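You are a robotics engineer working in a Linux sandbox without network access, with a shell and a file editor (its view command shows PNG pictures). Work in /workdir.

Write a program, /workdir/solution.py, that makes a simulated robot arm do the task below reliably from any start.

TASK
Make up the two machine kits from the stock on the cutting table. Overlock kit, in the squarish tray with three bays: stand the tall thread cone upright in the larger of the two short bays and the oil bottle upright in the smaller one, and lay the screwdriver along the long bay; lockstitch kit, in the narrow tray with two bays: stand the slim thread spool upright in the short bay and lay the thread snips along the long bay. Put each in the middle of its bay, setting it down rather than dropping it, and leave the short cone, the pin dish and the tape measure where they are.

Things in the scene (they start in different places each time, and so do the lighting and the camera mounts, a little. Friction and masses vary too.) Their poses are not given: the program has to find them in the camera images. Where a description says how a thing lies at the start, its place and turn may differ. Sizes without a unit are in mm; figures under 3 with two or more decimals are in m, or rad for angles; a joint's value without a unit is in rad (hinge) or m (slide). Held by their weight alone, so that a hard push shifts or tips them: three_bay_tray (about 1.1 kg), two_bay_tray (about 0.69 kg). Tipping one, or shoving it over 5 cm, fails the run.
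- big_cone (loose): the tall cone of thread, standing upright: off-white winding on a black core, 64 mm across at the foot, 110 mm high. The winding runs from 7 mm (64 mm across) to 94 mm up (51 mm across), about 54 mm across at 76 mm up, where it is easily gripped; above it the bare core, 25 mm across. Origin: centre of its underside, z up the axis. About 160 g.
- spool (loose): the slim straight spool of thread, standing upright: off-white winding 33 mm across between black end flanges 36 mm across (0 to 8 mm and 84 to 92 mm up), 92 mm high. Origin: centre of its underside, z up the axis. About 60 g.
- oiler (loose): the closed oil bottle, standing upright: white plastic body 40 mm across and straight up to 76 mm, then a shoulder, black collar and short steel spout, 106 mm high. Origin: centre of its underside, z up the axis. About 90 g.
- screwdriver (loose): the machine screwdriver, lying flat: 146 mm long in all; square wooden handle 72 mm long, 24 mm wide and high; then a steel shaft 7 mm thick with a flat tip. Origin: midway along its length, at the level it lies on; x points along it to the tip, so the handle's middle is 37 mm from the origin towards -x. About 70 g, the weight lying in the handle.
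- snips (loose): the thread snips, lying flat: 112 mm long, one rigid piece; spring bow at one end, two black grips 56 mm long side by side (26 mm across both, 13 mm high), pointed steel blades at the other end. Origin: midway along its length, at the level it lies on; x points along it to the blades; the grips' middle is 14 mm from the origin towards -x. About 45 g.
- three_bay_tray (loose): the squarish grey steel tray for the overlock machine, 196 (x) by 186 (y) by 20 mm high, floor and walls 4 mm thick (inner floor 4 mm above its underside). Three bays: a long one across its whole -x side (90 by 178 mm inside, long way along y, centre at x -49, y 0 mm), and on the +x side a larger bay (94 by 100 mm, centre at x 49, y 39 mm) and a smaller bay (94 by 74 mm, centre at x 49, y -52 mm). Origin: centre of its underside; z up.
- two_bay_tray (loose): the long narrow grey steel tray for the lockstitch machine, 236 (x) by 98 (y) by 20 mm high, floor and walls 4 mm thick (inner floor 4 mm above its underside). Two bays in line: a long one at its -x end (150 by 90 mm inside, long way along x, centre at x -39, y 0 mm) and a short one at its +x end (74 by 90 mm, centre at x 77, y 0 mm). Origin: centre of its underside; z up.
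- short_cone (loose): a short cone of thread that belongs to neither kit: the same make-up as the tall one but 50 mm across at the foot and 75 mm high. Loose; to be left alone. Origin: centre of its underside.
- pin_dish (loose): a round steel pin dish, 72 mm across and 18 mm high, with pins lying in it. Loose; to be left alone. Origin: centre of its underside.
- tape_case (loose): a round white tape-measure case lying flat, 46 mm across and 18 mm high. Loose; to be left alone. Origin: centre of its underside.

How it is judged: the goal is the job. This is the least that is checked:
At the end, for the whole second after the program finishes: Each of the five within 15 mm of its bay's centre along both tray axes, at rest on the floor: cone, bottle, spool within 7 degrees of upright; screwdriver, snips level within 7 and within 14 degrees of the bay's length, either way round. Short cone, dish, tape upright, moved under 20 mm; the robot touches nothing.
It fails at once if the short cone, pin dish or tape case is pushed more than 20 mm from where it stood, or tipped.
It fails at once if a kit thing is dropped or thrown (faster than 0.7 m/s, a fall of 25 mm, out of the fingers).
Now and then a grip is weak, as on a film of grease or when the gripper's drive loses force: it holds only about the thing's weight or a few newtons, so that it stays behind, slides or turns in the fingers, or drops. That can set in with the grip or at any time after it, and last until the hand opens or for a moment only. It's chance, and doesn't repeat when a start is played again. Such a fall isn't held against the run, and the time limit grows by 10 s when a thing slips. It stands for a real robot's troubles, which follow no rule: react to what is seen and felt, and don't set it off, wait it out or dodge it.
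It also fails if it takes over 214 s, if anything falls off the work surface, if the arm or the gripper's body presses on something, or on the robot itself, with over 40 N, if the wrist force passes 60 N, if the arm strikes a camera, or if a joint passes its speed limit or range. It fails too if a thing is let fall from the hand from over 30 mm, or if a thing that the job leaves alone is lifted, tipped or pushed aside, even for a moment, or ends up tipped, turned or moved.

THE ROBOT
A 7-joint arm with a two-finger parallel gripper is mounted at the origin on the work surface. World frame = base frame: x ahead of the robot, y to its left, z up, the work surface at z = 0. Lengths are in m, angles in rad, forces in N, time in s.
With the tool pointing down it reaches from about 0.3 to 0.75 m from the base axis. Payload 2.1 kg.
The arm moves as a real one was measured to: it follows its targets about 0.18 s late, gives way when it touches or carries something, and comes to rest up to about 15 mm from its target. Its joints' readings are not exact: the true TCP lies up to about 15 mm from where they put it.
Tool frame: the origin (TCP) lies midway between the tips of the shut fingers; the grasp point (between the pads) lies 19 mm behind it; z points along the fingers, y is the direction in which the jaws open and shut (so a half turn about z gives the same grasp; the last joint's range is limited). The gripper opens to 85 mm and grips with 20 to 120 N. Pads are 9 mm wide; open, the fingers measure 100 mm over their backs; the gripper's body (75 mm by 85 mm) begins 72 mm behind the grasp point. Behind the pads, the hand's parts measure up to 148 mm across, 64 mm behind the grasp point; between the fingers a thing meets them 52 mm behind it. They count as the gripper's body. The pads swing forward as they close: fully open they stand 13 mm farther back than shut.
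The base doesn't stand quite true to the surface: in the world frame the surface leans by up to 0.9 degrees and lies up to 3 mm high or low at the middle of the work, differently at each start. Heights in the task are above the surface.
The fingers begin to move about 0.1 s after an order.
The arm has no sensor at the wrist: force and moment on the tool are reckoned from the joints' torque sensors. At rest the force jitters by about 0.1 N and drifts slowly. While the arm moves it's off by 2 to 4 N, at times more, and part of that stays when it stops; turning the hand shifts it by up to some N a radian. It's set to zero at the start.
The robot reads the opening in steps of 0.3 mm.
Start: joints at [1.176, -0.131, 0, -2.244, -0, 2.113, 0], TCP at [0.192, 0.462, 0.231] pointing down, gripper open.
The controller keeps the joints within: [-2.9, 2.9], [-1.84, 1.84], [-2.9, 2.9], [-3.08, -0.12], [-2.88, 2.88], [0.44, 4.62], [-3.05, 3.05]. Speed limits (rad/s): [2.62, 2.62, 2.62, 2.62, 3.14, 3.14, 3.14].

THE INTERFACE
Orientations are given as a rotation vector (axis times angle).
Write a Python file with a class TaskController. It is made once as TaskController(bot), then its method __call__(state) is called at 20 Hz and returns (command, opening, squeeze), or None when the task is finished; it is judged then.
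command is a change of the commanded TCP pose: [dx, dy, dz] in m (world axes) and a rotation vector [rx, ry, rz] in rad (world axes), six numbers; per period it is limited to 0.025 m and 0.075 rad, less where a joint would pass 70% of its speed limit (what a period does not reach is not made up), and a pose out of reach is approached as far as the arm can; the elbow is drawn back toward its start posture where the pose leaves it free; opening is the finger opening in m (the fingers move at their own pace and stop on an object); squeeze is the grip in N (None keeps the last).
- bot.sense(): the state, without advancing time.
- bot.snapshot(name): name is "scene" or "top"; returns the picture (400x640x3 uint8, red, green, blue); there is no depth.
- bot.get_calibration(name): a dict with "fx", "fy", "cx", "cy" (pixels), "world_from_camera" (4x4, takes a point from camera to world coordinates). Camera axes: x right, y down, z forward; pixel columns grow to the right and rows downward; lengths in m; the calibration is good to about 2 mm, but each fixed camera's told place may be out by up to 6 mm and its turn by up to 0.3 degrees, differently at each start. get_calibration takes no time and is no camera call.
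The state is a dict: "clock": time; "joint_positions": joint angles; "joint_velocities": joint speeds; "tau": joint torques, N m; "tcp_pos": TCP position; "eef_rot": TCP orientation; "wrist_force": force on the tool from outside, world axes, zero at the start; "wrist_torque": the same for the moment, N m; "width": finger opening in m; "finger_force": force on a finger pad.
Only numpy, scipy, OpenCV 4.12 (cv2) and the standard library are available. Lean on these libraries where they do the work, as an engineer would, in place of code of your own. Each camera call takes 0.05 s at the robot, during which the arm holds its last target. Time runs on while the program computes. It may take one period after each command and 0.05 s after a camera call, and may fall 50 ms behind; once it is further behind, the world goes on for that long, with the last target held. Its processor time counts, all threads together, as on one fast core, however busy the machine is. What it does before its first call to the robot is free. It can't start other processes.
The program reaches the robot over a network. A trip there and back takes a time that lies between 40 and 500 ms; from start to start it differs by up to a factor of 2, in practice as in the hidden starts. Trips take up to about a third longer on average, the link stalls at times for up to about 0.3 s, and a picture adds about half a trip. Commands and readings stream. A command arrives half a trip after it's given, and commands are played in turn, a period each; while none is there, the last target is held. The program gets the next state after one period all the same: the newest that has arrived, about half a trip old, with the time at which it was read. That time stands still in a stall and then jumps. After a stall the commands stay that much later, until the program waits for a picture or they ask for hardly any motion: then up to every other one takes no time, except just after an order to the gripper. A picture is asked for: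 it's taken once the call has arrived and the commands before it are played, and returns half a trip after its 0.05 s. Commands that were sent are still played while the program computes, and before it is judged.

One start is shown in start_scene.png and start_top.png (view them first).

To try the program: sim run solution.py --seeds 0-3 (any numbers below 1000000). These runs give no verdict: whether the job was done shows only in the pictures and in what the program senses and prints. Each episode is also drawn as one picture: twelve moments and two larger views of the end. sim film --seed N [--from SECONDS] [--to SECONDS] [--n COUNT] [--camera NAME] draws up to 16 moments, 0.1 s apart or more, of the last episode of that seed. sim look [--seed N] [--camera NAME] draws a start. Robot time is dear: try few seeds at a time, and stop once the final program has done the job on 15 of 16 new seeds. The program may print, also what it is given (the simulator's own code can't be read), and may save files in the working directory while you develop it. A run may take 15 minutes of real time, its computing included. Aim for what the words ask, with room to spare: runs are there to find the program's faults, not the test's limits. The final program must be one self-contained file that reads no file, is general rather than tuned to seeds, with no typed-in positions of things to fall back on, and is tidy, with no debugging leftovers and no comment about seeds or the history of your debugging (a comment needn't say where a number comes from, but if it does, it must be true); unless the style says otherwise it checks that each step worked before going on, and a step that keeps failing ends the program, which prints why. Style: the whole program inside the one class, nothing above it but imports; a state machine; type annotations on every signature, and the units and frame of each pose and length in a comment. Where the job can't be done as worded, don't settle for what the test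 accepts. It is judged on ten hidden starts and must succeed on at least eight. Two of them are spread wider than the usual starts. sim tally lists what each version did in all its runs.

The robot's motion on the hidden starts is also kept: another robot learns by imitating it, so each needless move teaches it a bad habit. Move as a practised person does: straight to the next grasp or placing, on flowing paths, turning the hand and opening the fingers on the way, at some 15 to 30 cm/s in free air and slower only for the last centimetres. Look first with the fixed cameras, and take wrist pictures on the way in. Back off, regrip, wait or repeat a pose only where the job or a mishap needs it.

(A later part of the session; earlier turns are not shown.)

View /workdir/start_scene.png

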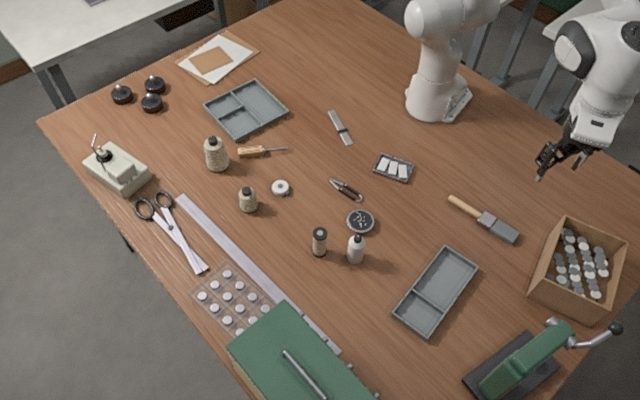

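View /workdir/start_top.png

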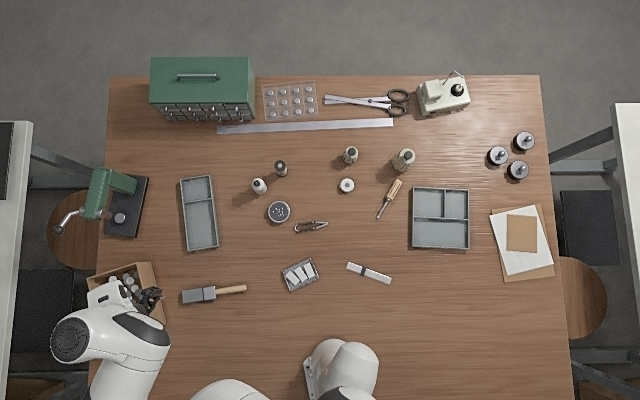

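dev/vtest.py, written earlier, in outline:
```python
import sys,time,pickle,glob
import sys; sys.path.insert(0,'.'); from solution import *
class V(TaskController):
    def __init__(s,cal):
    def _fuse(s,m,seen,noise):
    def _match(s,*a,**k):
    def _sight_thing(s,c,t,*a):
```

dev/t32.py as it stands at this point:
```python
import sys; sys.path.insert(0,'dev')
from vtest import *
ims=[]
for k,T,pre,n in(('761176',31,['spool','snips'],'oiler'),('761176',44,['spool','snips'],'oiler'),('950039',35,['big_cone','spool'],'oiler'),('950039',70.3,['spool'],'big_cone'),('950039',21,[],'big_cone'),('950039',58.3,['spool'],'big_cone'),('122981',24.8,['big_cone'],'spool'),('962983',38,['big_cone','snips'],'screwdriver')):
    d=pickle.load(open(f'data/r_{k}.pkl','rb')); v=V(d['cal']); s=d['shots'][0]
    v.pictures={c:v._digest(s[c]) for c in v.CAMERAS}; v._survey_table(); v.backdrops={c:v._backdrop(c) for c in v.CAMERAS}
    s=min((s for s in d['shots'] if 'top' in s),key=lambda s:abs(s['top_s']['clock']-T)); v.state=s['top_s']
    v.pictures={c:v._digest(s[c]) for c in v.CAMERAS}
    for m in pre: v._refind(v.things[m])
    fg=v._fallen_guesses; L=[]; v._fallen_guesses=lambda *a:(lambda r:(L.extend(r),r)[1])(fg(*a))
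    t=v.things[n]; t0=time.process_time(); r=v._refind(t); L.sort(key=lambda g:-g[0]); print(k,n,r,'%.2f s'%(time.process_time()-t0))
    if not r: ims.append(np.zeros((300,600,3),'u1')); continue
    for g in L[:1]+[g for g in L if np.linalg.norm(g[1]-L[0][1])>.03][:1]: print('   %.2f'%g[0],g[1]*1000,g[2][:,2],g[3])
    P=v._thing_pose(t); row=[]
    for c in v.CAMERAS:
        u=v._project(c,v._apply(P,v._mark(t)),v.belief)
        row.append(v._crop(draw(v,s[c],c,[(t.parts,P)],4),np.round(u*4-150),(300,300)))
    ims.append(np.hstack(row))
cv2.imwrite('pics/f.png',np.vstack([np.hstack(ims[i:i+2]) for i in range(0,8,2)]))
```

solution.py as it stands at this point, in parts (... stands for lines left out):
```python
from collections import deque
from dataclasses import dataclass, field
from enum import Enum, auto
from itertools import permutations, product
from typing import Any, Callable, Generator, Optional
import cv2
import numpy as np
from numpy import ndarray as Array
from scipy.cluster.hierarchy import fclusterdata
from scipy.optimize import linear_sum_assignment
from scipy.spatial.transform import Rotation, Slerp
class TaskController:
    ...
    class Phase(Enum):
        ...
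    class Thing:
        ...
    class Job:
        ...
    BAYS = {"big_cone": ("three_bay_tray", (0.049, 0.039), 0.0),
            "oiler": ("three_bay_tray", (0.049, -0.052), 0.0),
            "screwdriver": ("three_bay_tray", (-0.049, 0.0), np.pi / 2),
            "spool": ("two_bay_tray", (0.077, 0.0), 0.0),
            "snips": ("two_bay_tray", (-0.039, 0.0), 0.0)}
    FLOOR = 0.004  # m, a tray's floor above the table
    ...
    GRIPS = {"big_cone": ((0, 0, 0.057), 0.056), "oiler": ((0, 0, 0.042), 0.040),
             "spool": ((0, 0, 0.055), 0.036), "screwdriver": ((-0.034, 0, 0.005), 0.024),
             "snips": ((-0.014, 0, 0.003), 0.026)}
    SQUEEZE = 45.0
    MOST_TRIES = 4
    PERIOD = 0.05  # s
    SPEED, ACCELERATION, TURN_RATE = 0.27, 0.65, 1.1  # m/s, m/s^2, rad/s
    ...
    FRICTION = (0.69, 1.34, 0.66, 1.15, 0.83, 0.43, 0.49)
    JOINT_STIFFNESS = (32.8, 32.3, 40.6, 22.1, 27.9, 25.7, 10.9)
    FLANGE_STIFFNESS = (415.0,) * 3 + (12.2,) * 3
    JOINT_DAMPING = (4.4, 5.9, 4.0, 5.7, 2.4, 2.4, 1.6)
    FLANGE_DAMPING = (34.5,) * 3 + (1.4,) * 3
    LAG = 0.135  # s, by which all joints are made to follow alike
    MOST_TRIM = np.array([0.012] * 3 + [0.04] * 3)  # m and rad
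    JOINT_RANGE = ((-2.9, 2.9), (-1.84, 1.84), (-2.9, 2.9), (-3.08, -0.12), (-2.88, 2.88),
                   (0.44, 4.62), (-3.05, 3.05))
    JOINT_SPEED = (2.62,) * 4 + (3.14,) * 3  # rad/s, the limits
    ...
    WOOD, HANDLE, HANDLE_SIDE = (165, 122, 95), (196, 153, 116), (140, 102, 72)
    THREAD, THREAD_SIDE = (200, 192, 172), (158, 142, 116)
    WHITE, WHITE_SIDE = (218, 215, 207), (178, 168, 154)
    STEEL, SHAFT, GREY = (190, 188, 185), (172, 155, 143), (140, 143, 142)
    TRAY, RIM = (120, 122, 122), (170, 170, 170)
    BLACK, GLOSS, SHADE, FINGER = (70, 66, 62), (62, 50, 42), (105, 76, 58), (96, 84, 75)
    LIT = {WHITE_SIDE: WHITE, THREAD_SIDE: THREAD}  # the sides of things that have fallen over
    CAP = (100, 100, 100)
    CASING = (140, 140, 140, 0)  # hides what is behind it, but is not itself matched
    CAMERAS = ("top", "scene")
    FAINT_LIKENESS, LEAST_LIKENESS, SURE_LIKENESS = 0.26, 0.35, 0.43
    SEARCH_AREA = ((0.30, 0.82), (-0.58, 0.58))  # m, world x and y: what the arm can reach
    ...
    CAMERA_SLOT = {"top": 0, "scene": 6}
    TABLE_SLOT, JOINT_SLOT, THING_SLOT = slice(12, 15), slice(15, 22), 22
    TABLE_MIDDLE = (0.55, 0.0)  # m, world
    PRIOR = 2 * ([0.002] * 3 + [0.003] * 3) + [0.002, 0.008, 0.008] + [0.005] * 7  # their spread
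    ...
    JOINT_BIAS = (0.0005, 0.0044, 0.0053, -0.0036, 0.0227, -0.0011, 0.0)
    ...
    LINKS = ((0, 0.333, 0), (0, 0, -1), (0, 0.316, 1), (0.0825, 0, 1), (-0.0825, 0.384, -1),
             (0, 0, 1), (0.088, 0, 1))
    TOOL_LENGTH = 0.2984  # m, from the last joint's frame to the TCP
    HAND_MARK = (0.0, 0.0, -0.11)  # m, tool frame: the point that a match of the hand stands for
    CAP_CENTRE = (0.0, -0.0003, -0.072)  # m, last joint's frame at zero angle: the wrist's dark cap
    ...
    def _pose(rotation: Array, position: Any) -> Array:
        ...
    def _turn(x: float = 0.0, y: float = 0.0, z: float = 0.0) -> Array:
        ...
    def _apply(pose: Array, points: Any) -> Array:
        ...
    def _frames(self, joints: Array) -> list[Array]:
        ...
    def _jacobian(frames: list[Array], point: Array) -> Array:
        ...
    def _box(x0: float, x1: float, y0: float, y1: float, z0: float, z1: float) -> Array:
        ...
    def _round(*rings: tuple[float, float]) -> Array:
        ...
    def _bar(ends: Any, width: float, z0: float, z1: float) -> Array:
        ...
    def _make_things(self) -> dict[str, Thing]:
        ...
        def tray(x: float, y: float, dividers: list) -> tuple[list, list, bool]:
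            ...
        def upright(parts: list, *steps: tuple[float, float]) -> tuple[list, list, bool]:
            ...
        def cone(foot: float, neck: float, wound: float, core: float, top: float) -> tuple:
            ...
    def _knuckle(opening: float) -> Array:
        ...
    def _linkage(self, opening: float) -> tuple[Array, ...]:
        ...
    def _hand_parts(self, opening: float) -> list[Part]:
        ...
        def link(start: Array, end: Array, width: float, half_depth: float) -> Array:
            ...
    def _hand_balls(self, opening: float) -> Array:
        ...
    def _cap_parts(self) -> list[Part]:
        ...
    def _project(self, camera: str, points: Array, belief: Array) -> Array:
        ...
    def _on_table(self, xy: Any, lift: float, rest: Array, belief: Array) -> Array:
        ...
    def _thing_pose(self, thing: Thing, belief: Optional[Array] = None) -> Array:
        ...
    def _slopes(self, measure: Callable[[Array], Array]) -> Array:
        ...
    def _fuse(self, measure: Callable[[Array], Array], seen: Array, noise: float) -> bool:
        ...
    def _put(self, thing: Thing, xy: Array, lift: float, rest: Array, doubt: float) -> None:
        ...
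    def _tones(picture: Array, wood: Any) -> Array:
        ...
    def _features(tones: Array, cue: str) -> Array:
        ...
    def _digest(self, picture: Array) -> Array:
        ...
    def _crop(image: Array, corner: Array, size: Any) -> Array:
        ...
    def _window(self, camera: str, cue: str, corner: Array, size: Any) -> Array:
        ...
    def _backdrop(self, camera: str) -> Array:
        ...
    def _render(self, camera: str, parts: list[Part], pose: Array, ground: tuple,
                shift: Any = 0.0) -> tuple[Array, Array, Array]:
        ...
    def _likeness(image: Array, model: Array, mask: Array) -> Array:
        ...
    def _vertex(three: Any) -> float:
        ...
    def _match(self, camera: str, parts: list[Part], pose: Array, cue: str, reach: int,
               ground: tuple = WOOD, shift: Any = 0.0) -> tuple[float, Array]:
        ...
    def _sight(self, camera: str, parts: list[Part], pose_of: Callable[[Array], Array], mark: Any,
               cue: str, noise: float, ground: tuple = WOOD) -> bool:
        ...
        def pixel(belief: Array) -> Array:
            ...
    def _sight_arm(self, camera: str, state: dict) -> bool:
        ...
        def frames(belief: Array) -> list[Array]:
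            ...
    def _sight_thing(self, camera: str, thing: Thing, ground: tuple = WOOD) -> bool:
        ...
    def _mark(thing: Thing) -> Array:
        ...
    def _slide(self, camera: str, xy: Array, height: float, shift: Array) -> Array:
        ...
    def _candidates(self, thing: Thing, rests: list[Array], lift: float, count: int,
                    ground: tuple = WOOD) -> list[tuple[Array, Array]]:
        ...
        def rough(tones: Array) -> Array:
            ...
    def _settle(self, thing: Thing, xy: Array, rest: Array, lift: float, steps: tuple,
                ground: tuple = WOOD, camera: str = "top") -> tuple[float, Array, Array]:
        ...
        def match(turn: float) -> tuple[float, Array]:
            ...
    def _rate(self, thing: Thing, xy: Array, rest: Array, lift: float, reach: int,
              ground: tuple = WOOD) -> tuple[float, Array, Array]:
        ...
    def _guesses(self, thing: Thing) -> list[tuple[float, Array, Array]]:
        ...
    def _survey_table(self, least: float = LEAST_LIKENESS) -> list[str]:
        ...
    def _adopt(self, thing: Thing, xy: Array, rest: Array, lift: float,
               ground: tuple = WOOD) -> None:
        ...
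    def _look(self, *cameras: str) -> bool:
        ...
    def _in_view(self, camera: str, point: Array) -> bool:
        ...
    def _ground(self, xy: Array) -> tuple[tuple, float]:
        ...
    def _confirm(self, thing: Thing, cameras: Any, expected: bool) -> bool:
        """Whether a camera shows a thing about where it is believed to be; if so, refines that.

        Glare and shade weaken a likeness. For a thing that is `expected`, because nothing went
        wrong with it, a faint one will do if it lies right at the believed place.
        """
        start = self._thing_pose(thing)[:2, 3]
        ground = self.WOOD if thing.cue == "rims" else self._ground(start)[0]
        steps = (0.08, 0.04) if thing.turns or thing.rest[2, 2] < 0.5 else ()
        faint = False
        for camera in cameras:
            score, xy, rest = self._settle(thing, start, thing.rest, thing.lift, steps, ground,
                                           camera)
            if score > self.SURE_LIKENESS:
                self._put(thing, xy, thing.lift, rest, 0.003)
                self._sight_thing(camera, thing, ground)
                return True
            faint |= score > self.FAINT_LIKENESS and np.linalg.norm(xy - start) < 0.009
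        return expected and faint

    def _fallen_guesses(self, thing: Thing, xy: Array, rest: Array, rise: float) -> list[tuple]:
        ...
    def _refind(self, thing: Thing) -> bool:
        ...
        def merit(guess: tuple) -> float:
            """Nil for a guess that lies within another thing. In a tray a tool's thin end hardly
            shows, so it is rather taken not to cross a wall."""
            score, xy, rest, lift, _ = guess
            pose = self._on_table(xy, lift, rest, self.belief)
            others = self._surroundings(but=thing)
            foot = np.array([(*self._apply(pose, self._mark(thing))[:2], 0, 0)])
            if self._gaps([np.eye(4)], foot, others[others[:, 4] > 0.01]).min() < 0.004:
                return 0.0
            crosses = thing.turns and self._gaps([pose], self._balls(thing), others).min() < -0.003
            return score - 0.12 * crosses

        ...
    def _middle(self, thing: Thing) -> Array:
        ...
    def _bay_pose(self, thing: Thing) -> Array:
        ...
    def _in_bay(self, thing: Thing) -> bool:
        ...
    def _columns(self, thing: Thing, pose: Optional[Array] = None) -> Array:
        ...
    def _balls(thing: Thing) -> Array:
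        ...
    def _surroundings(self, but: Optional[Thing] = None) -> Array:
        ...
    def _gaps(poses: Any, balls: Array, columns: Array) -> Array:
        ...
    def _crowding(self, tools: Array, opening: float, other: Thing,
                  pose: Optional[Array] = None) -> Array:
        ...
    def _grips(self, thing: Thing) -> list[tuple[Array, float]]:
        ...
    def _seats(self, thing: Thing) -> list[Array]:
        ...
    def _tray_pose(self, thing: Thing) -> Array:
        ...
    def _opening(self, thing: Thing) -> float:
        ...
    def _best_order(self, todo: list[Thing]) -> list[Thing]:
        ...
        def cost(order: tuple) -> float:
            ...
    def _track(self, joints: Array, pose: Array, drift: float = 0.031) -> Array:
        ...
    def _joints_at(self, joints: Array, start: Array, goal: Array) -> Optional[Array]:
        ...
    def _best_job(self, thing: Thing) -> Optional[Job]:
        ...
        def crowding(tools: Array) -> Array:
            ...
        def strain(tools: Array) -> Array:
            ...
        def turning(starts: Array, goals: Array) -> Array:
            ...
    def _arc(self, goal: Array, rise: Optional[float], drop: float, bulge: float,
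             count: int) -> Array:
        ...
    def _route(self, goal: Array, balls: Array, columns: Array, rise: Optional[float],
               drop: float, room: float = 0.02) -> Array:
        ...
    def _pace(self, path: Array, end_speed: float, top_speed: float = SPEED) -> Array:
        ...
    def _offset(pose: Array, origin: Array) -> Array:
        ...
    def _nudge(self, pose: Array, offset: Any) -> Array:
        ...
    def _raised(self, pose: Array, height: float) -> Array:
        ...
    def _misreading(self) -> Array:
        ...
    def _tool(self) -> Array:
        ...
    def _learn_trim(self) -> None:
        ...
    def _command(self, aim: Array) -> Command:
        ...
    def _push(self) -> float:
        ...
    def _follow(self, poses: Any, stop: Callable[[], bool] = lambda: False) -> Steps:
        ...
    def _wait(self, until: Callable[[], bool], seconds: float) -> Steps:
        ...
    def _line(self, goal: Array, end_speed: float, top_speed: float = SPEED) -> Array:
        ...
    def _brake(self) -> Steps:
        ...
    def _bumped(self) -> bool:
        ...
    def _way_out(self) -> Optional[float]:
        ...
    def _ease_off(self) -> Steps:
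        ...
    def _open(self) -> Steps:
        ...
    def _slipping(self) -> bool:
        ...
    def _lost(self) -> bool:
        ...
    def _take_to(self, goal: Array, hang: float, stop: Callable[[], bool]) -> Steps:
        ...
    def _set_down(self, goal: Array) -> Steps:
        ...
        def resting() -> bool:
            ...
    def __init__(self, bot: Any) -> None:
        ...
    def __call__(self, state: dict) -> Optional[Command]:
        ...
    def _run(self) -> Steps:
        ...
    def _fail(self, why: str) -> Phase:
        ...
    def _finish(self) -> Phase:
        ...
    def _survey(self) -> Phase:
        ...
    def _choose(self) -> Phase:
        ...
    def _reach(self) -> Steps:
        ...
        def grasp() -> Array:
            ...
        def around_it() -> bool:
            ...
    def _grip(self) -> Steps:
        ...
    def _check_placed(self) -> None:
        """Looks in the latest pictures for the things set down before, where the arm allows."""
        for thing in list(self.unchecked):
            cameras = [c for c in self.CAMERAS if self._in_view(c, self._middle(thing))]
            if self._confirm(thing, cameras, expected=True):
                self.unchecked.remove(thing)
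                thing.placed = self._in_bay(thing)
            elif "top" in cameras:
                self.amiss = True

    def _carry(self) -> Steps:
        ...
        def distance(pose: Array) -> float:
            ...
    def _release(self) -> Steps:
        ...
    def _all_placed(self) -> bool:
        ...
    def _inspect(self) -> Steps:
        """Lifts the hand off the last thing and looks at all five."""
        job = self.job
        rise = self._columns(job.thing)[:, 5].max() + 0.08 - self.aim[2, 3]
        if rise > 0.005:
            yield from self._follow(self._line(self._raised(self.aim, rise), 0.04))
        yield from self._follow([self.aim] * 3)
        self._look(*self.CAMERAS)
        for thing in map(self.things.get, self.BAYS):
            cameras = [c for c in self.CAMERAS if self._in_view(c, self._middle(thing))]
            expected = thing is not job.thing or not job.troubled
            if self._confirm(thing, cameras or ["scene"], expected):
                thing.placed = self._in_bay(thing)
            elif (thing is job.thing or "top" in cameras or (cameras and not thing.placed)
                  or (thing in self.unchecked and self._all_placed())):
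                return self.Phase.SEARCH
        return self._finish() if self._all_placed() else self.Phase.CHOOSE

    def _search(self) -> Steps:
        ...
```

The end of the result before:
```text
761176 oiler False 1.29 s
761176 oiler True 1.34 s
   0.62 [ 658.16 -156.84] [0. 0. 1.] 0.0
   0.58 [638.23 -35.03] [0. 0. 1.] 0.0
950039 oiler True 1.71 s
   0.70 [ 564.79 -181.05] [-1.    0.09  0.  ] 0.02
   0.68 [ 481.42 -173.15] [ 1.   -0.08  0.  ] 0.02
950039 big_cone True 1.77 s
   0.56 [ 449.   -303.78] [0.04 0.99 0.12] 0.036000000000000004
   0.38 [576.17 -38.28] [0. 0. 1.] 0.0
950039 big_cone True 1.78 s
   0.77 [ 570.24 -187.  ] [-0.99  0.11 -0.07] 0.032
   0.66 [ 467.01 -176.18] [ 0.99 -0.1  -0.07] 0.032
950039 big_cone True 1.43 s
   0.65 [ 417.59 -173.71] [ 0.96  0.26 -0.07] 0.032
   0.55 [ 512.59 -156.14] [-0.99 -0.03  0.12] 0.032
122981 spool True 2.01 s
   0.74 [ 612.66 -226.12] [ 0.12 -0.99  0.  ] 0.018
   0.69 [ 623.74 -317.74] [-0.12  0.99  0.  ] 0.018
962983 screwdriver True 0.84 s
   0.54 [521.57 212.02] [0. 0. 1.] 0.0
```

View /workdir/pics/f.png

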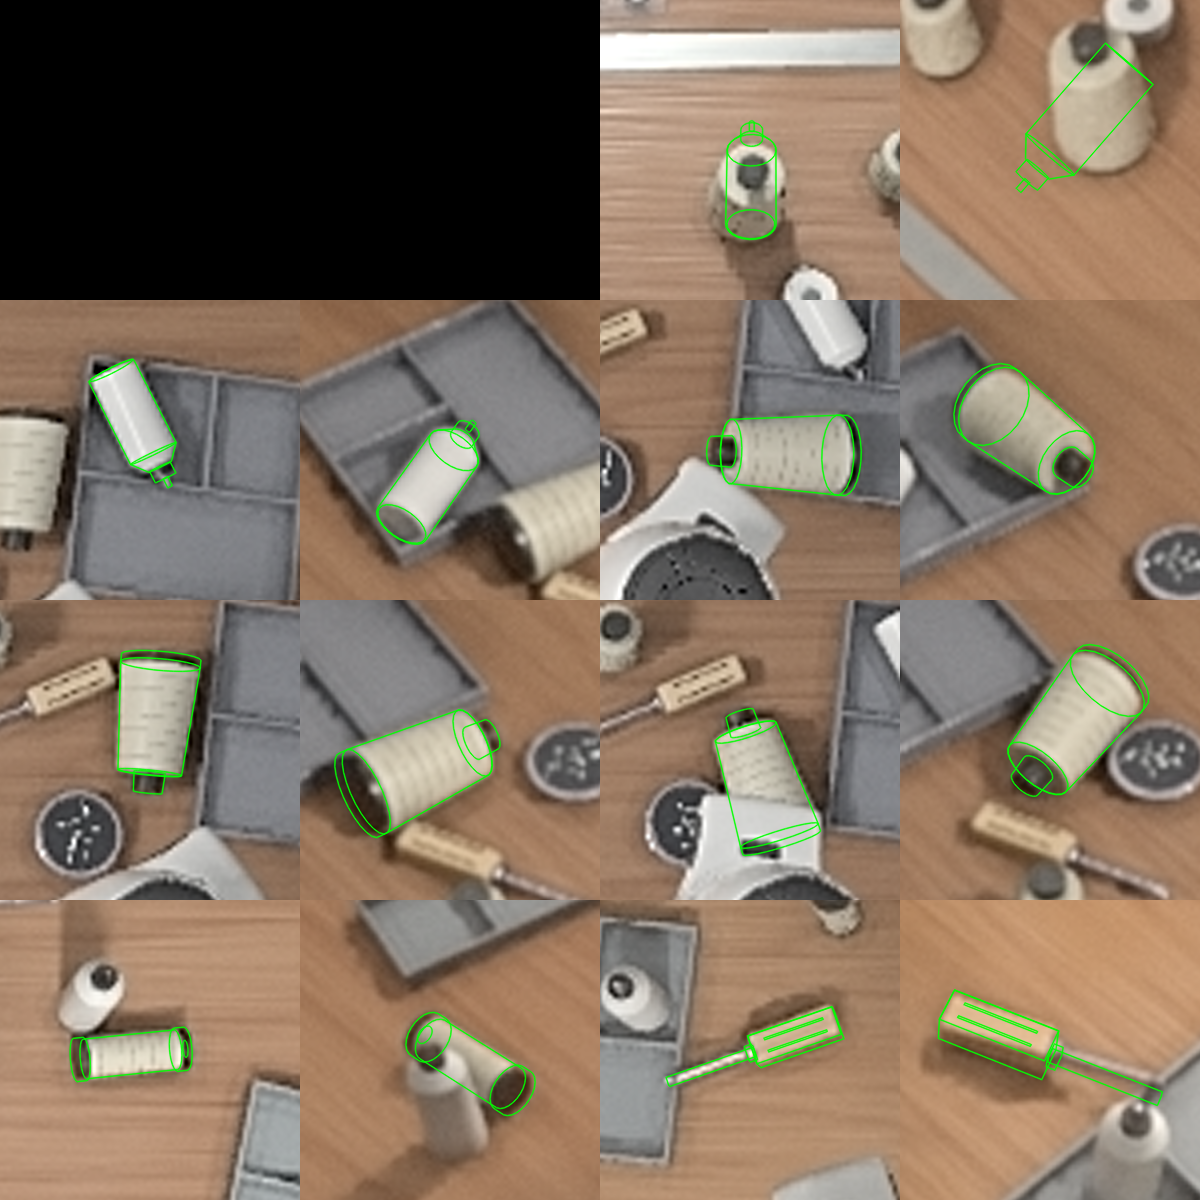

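```bash
cd /workdir && export OPENBLAS_NUM_THREADS=1 && python3 - <<'E'
s=open('dev/t32.py').read()
s=s.replace("    for m in pre: v._refind(v.things[m])\n","""    for m in pre:
        t=v.things[m]
        if k=='950039': v._refind(t)
        else: P=v._tray_pose(t)@v._seats(t)[0]; v._put(t,P[:2,3],.004,P[:3,:3],.003)
""").replace("L.sort(key=lambda g:-g[0]);","L=[g for g in L if np.linalg.norm(g[1]-v._thing_pose(t)[:2,3])<.12 and (g[2][2,2]<.5 or t.turns)]; L.sort(key=lambda g:-g[0]);")
open('dev/t32.py','w').write(s)
E
python3 dev/t32.py
```

View /workdir/pics/f.png

```text
761176 oiler True 1.35 s
   0.81 [ 501.01 -149.07] [-0.64  0.74  0.2 ] 0.02
   0.78 [449.39 -87.96] [ 0.65 -0.76  0.  ] 0.02
761176 oiler True 1.33 s
   0.37 [668.51 -39.14] [-0.92  0.09  0.39] 0.02
   0.36 [602.8  -35.78] [ 0.92 -0.02 -0.39] 0.05115346738469204
950039 oiler True 1.75 s
   0.70 [ 564.79 -181.05] [-1.    0.09  0.  ] 0.02
   0.59 [ 608.89 -257.38] [-0.91 -0.41  0.  ] 0.024
950039 big_cone True 1.79 s
   0.56 [ 449.   -303.78] [0.04 0.99 0.12] 0.036000000000000004
   0.35 [ 467.37 -212.88] [-0.32 -0.94  0.12] 0.036000000000000004
950039 big_cone True 1.94 s
   0.77 [ 570.24 -187.  ] [-0.99  0.11 -0.07] 0.032
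   0.66 [ 467.01 -176.18] [ 0.99 -0.1  -0.07] 0.032
950039 big_cone True 1.58 s
   0.65 [ 417.59 -173.71] [ 0.96  0.26 -0.07] 0.032
   0.55 [ 512.59 -156.14] [-0.99 -0.03  0.12] 0.032
122981 spool True 2.18 s
   0.74 [ 612.3  -226.14] [ 0.12 -0.99  0.  ] 0.018
   0.69 [ 623.6  -317.72] [-0.12  0.99  0.  ] 0.018
962983 screwdriver True 0.82 s
   0.54 [521.62 211.86] [0. 0. 1.] 0.0
```

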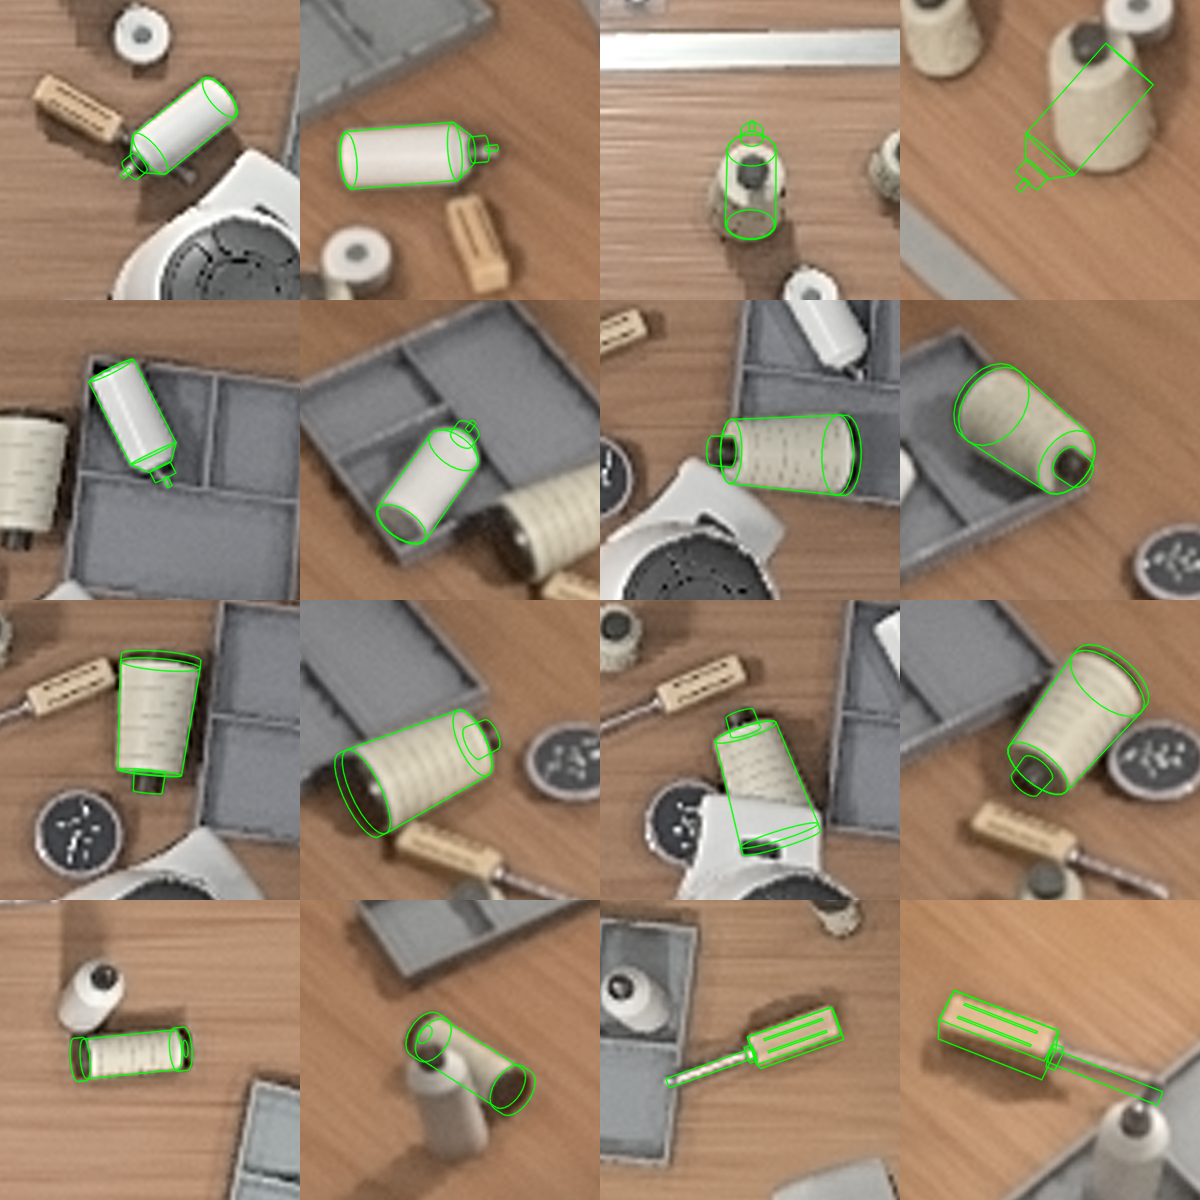

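```bash
cd /workdir && export OPENBLAS_NUM_THREADS=1 && cat > dev/p12.py <<'E'
s=open('solution.py').read()
def between(a,b,new):
    global s
    i=s.index(a); j=s.index(b,i); s=s[:i]+new+s[j:]
between('''            others = self._surroundings(but=thing)
            foot''','''        spins = ''','''            others = self._surroundings(but=thing)
            gaps = self._gaps([pose], self._balls(thing), others)[0]
            if gaps[others[:, 4] > 0.01].min() < -0.018:
                return 0.0
            return score - 0.12 * (thing.turns and gaps.min() < -0.003)

''')
open('solution.py','w').write(s)
E
python3 dev/p12.py; cat > dev/t33.py <<'E'
import sys; sys.path.insert(0,'dev')
from vtest import *
d=pickle.load(open(f'data/r_761176.pkl','rb')); v=V(d['cal']); s=d['shots'][0]
v.pictures={c:v._digest(s[c]) for c in v.CAMERAS}; v._survey_table(); v.backdrops={c:v._backdrop(c) for c in v.CAMERAS}
s=d['shots'][-1]; v.pictures={c:v._digest(s[c]) for c in v.CAMERAS}; t=v.things['oiler']
lying=[v._turn(z=y)@v._turn(y=np.pi/2) for y in np.arange(24)*np.pi/12]
for g in(v.WOOD,v.GREY):
    for i,(xy,r) in enumerate(v._candidates(t,lying,.02,20,g)):
        if xy[1]<-.28 and xy[0]>.4:
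            P=v._on_table(xy,.024,r,v.belief); print(i,xy,r[:,2],[v._match(c,t.parts,P,'all',k,g) for c in v.CAMERAS for k in(8,16)])
E
python3 dev/t33.py
```

```text
1 [ 0.48 -0.3 ] [-0.5  -0.87  0.  ] [(0.2549552917480469, array([-0.55, -0.85])), (0.2549552917480469, array([-0.55, -0.85])), (0.15510118007659912, array([-2.46, -6.65])), (0.22761783003807068, array([11.89, 12.91]))]
```

```bash
cd /workdir && export OPENBLAS_NUM_THREADS=1 && cat >> dev/t33.py <<'E'
print(v._tray_pose(t)[:3,3])
row=[]
for c in v.CAMERAS:
    u=v._project(c,np.array([.46,-.36,.03]),v.belief)
    row.append(v._crop(cv2.resize(s[c][...,::-1],None,fx=4,fy=4,interpolation=cv2.INTER_CUBIC),np.round(u*4-200),(400,400)))
    row.append(v._crop(cv2.resize(np.clip(128+127*(v.pictures[c]-v.backdrops[c]),0,255).astype('u1'),None,fx=4,fy=4),np.round(u*4-200),(400,400)))
cv2.imwrite('pics/f.png',np.hstack(row))
for g in(v.WOOD,v.GREY): print([np.round(xy*1000).astype(int).tolist() for xy,r in v._candidates(t,lying,.02,20,g)])
E
python3 dev/t33.py
```

View /workdir/pics/f.png

```text
1 [ 0.48 -0.3 ] [-0.5  -0.87  0.  ] [(0.2549552917480469, array([-0.55, -0.85])), (0.2549552917480469, array([-0.55, -0.85])), (0.15510118007659912, array([-2.46, -6.65])), (0.22761783003807068, array([11.89, 12.91]))]
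[ 0.41 -0.29 -0.  ]
[[391, 153], [350, 279], [333, 201], [422, 193], [475, 150], [294, 262], [418, 109], [298, 105], [290, 193], [303, 149], [285, 344], [463, 105], [364, 235], [598, -34], [311, 308], [347, 157], [687, -46], [467, 201], [527, -87], [607, -119]]
[[421, 225], [480, -297], [369, -438], [401, 32], [404, 411], [588, 412], [519, 224], [402, -245], [358, 439], [578, -35], [504, 301], [487, 463], [576, 345], [510, 55], [358, -270], [501, 158], [665, 39], [432, 65], [400, 288], [389, -12]]
```

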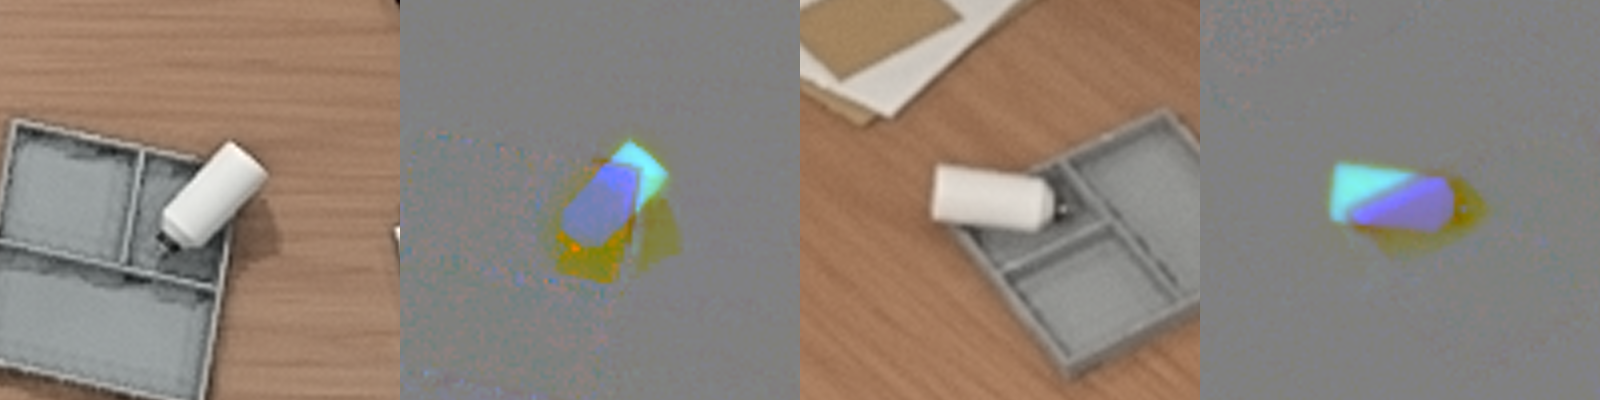

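```bash
cd /workdir && export OPENBLAS_NUM_THREADS=1 && cat > dev/p13.py <<'E'
s=open('solution.py').read()
def rep(a,b,n=1):
    global s
    assert s.count(a)==n,(s.count(a),a); s=s.replace(a,b)
def between(a,b,new):
    global s
    i=s.index(a); j=s.index(b,i); s=s[:i]+new+s[j:]
rep('''        wrong with it, a faint one will do if it lies right at the believed place.
''','''        wrong with it, a faint one will do if it lies right at the believed place. The slanting
        scene camera alone does not overrule the survey of such a thing.
''')
rep("            if score > self.SURE_LIKENESS:\n                self._put(",'''            if score > self.SURE_LIKENESS and (camera == "top" or thing.placed or not expected):
                self._put(''')
rep('''                self.unchecked.remove(thing)
                thing.placed = self._in_bay(thing)
''','''                self.unchecked.remove(thing)
                self.amiss |= not self._in_bay(thing)
''')
rep('''            if self._confirm(thing, cameras or ["scene"], expected):
                thing.placed = self._in_bay(thing)
''','''            if self._confirm(thing, cameras or ["scene"], expected):
                if thing.placed and not self._in_bay(thing):  # get a clear view before regripping
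                    return self.Phase.SEARCH
''')
open('solution.py','w').write(s)
E
python3 dev/p13.py; awk 'length>100{print FILENAME":"NR": "length": "$0}' solution.py; python3 dev/t32.py; python3 dev/t22.py | grep True;  sed -i 's/^        print(.       margin.*$//' dev/vtest.py; python3 dev/vtest.py | cut -c1-250 | head -24; sed -n '/def _floor\|def _ground/,/def _middle/p' solution.py
```

```text
761176 oiler True 1.41 s
   0.81 [ 501.01 -149.07] [-0.64  0.74  0.2 ] 0.02
   0.78 [449.39 -87.96] [ 0.65 -0.76  0.  ] 0.02
761176 oiler False 1.37 s
950039 oiler True 1.86 s
   0.70 [ 564.79 -181.05] [-1.    0.09  0.  ] 0.02
   0.59 [ 608.89 -257.38] [-0.91 -0.41  0.  ] 0.024
950039 big_cone True 1.97 s
   0.56 [ 449.   -303.78] [0.04 0.99 0.12] 0.036000000000000004
   0.35 [ 467.37 -212.88] [-0.32 -0.94  0.12] 0.036000000000000004
950039 big_cone True 2.04 s
   0.77 [ 570.24 -187.  ] [-0.99  0.11 -0.07] 0.032
   0.66 [ 467.01 -176.18] [ 0.99 -0.1  -0.07] 0.032
950039 big_cone True 1.76 s
   0.65 [ 417.59 -173.71] [ 0.96  0.26 -0.07] 0.032
   0.55 [ 512.59 -156.14] [-0.99 -0.03  0.12] 0.032
122981 spool True 2.20 s
   0.74 [ 612.3  -226.14] [ 0.12 -0.99  0.  ] 0.018
   0.69 [ 623.6  -317.72] [-0.12  0.99  0.  ] 0.018
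962983 screwdriver True 0.94 s
   0.54 [521.62 211.86] [0. 0. 1.] 0.0
000 [] thr 0.88  0.94  two 0.94  0.93  big 0.85  0.80  sho 0.82  0.75  spo 0.82  0.76  oil 0.87  0.73  pin 0.80  0.81  tap 0.89  0.78  scr 0.68  0.66  sni 0.65  0.69  0.97
001 [] thr 0.85  0.88  two 0.92  0.93  big 0.86  0.77  sho 0.85  0.77  spo 0.85  0.79  oil 0.90  0.77  pin 0.79  0.83  tap 0.85  0.86  scr 0.73  0.65  sni 0.65  0.71  0.99
002 [] thr 0.89  0.91  two 0.89  0.92  big 0.83  0.81  sho 0.79  0.80  spo 0.80  0.82  oil 0.85  0.85  pin 0.79  0.82  tap 0.85  0.84  scr 0.63  0.57  sni 0.70  0.72  0.96
003 [] thr 0.94  0.95  two 0.89  0.93  big 0.85  0.84  sho 0.82  0.85  spo 0.77  0.86  oil 0.85  0.84  pin 0.79  0.59  tap 0.85  0.90  scr 0.69  0.45  sni 0.63  0.71  0.95
004 [] thr 0.88  0.91  two 0.89  0.89  big 0.84  0.78  sho 0.82  0.68  spo 0.85  0.70  oil 0.85  0.62  pin 0.76  0.80  tap 0.87  0.82  scr 0.54  0.68  sni 0.61  0.71  0.93
005 [] thr 0.92  0.92  two 0.87  0.92  big 0.85  0.79  sho 0.85  0.72  spo 0.79  0.75  oil 0.85  0.82  pin 0.75  0.79  tap 0.86  0.88  scr 0.63  0.54  sni 0.70  0.73  0.96
006 [] thr 0.92  0.92  two 0.92  0.89  big 0.88  0.78  sho 0.72  0.78  spo 0.85  0.75  oil 0.91  0.76  pin 0.80  0.82  tap 0.88  0.83  scr 0.69  0.68  sni 0.66  0.69  0.95
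007 [] thr 0.92  0.94  two 0.91  0.94  big 0.80  0.78  sho 0.78  0.83  spo 0.81  0.82  oil 0.78  0.87  pin 0.78  0.76  tap 0.85  0.78  scr 0.66  0.52  sni 0.67  0.71  0.97
008 [] thr 0.91  0.92  two 0.90  0.86  big 0.86  0.64  sho 0.80  0.62  spo 0.83  0.62  oil 0.89  0.54  pin 0.80  0.73  tap 0.87  0.79  scr 0.69  0.76  sni 0.75  0.63  0.97
009 [] thr 0.92  0.92  two 0.89  0.90  big 0.86  0.76  sho 0.83  0.77  spo 0.85  0.77  oil 0.72  0.78  pin 0.79  0.80  tap 0.85  0.84  scr 0.62  0.60  sni 0.73  0.74  0.98
010 [] thr 0.87  0.91  two 0.88  0.90  big 0.86  0.77  sho 0.85  0.76  spo 0.83  0.80  oil 0.88  0.81  pin 0.79  0.77  tap 0.86  0.86  scr 0.61  0.70  sni 0.62  0.70  0.99
011 [] thr 0.85  0.91  two 0.89  0.88  big 0.85  0.63  sho 0.87  0.62  spo 0.83  0.65  oil 0.83  0.66  pin 0.79  0.80  tap 0.87  0.82  scr 0.64  0.67  sni 0.76  0.65  1.0
012 [] thr 0.91  0.91  two 0.89  0.92  big 0.83  0.73  sho 0.82  0.55  spo 0.81  0.67  oil 0.83  0.80  pin 0.79  0.81  tap 0.86  0.85  scr 0.67  0.66  sni 0.69  0.73  0.95
013 [] thr 0.94  0.93  two 0.86  0.94  big 0.87  0.80  sho 0.85  0.79  spo 0.83  0.83  oil 0.76  0.78  pin 0.80  0.82  tap 0.86  0.86  scr 0.74  0.59  sni 0.66  0.72  0.97
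014 [] thr 0.89  0.93  two 0.91  0.96  big 0.71  0.78  sho 0.80  0.74  spo 0.79  0.72  oil 0.79  0.80  pin 0.76  0.76  tap 0.84  0.87  scr 0.68  0.66  sni 0.66  0.75  1.0
015 [] thr 0.88  0.94  two 0.89  0.90  big 0.85  0.79  sho 0.79  0.78  spo 0.73  0.71  oil 0.80  0.64  pin 0.77  0.82  tap 0.83  0.76  scr 0.65  0.69  sni 0.69  0.70  0.99
016 [] thr 0.90  0.87  two 0.89  0.92  big 0.69  0.69  sho 0.83  0.51  spo 0.78  0.43  oil 0.76  0.68  pin 0.79  0.81  tap 0.85  0.78  scr 0.65  0.76  sni 0.65  0.64  0.98
017 [] thr 0.93  0.93  two 0.94  0.92  big 0.87  0.82  sho 0.84  0.80  spo 0.80  0.80  oil 0.87  0.77  pin 0.77  0.82  tap 0.86  0.86  scr 0.67  0.60  sni 0.68  0.73  1.04
018 [] thr 0.87  0.90  two 0.91  0.91  big 0.84  0.81  sho 0.68  0.80  spo 0.83  0.76  oil 0.87  0.77  pin 0.80  0.66  tap 0.85  0.86  scr 0.75  0.70  sni 0.65  0.72  1.02
019 [] thr 0.87  0.89  two 0.93  0.93  big 0.79  0.60  sho 0.73  0.57  spo 0.81  0.60  oil 0.79  0.45  pin 0.73  0.81  tap 0.84  0.83  scr 0.68  0.63  sni 0.63  0.71  1.02
020 [] thr 0.92  0.89  two 0.86  0.91  big 0.87  0.64  sho 0.80  0.68  spo 0.83  0.62  oil 0.89  0.52  pin 0.79  0.78  tap 0.87  0.73  scr 0.68  0.67  sni 0.71  0.64  1.02
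021 [] thr 0.88  0.94  two 0.90  0.93  big 0.82  0.81  sho 0.73  0.80  spo 0.76  0.64  oil 0.78  0.79  pin 0.78  0.69  tap 0.83  0.89  scr 0.67  0.27! sni 0.65  0.65  1.06
022 [] thr 0.93  0.95  two 0.89  0.95  big 0.79  0.67  sho 0.81  0.83  spo 0.75  0.78  oil 0.83  0.88  pin 0.78  0.82  tap 0.85  0.91  scr 0.70  0.58  sni 0.72  0.71  1.06
023 [] thr 0.88  0.95  two 0.88  0.85  big 0.77  0.75  sho 0.81  0.77  spo 0.76  0.48  oil 0.75  0.64  pin 0.74  0.75  tap 0.85  0.85  scr 0.70  0.58  sni 0.61  0.69  1.01
    def _ground(self, xy: Array) -> tuple[tuple, float]:
        """The colour and the height (m above the table) of what a thing at xy (m, world) is on."""
        for tray in (t for t in self.things.values() if t.cue == "rims"):
            local = self._apply(np.linalg.inv(self._thing_pose(tray)), (*xy, 0))
            if np.all(np.abs(local[:2]) < tray.parts[0][0].max(0)[:2]):
                return self.GREY, self.FLOOR
        return self.WOOD, 0.0

    def _confirm(self, thing: Thing, cameras: Any, expected: bool) -> bool:
        """Whether a camera shows a thing about where it is believed to be; if so, refines that.

        Glare and shade weaken a likeness. For a thing that is `expected`, because nothing went
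        wrong with it, a faint one will do if it lies right at the believed place. The slanting
        scene camera alone does not overrule the survey of such a thing.
        """
        start = self._thing_pose(thing)[:2, 3]
        ground = self.WOOD if thing.cue == "rims" else self._ground(start)[0]
        steps = (0.08, 0.04) if thing.turns or thing.rest[2, 2] < 0.5 else ()
        faint = False
        for camera in cameras:
            score, xy, rest = self._settle(thing, start, thing.rest, thing.lift, steps, ground,
                                           camera)
            if score > self.SURE_LIKENESS and (camera == "top" or thing.placed or not expected):
                self._put(thing, xy, thing.lift, rest, 0.003)
                self._sight_thing(camera, thing, ground)
                return True
            faint |= score > self.FAINT_LIKENESS and np.linalg.norm(xy - start) < 0.009
        return expected and faint

    def _fallen_guesses(self, thing: Thing, xy: Array, rest: Array, rise: float) -> list[tuple]:
        """Rated poses of a thing near a rough place (m, world), its origin `rise` m above the
        ground: (likeness, place, orientation, lift, ground's colour). Empty if it isn't there."""
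        ground, floor = self._ground(xy + (rest @ self._mark(thing))[:2])
        pose = self._on_table(xy, rise + floor, rest, self.belief)
        if self._match("scene", thing.parts, pose, thing.cue, 8, ground)[0] < 0.12:
            return []
        lying = rest[2, 2] < 0.5
        steps = (0.1, 0.05) if thing.turns or lying else ()
        _, xy, rest = self._settle(thing, xy, rest, rise + floor, steps, ground)
        guesses = []
        for tilt in (0.0, -0.2, 0.2, -0.4, 0.4) if lying else [0.0]:  # one end may rest on a wall
            lift = rise + floor + 0.08 * max(np.sin(tilt), 0)
            score, *place = self._rate(thing, xy, rest @ self._turn(y=tilt), lift, 3, ground)
            guesses.append((score - 0.05 * abs(tilt), *place, lift, ground))
        return [guess for guess in guesses if guess[0] > self.LEAST_LIKENESS]

    def _refind(self, thing: Thing) -> bool:
        """Looks everywhere for a thing that has fallen or been knocked, upright or on its side."""
        def merit(guess: tuple) -> float:
            """Nil for a guess that lies within another thing. In a tray a tool's thin end hardly
            shows, so it is rather taken not to cross a wall."""
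            score, xy, rest, lift, _ = guess
            pose = self._on_table(xy, lift, rest, self.belief)
            others = self._surroundings(but=thing)
            gaps = self._gaps([pose], self._balls(thing), others)[0]
            if gaps[others[:, 4] > 0.01].min() < -0.018:
                return 0.0
            return score - 0.12 * (thing.turns and gaps.min() < -0.003)

        spins = [self._turn(z=yaw) for yaw in np.arange(24) * np.pi / 12]
        ways = [(spins, 0.0)]  # orientations, and the height (m) of its origin above the ground
        if not thing.turns:
            taper = 0.075 if thing.name == "big_cone" else 0.0
            lying = [spin @ self._turn(y=np.pi / 2 + taper) for spin in spins]
            ways = [([np.eye(3)], 0.0), (lying, thing.bulk[0][4] / 1000)]
        guesses = [guess for (rests, rise), ground in product(ways, (self.WOOD, self.GREY))
                   for xy, rest in self._candidates(thing, rests, rise, 20, ground)
                   for guess in self._fallen_guesses(thing, xy, rest, rise) if merit(guess)]
        if guesses:
            self._adopt(thing, *max(guesses, key=merit)[1:])
        return bool(guesses)

    def _middle(self, thing: Thing) -> Array:
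Traceback (most recent call last):
  File "/workdir/dev/t22.py", line 29, in <module>
    if abs(now-rel[n])<1.2: continue
               ~~~^^^
KeyError: 'big_cone'
```

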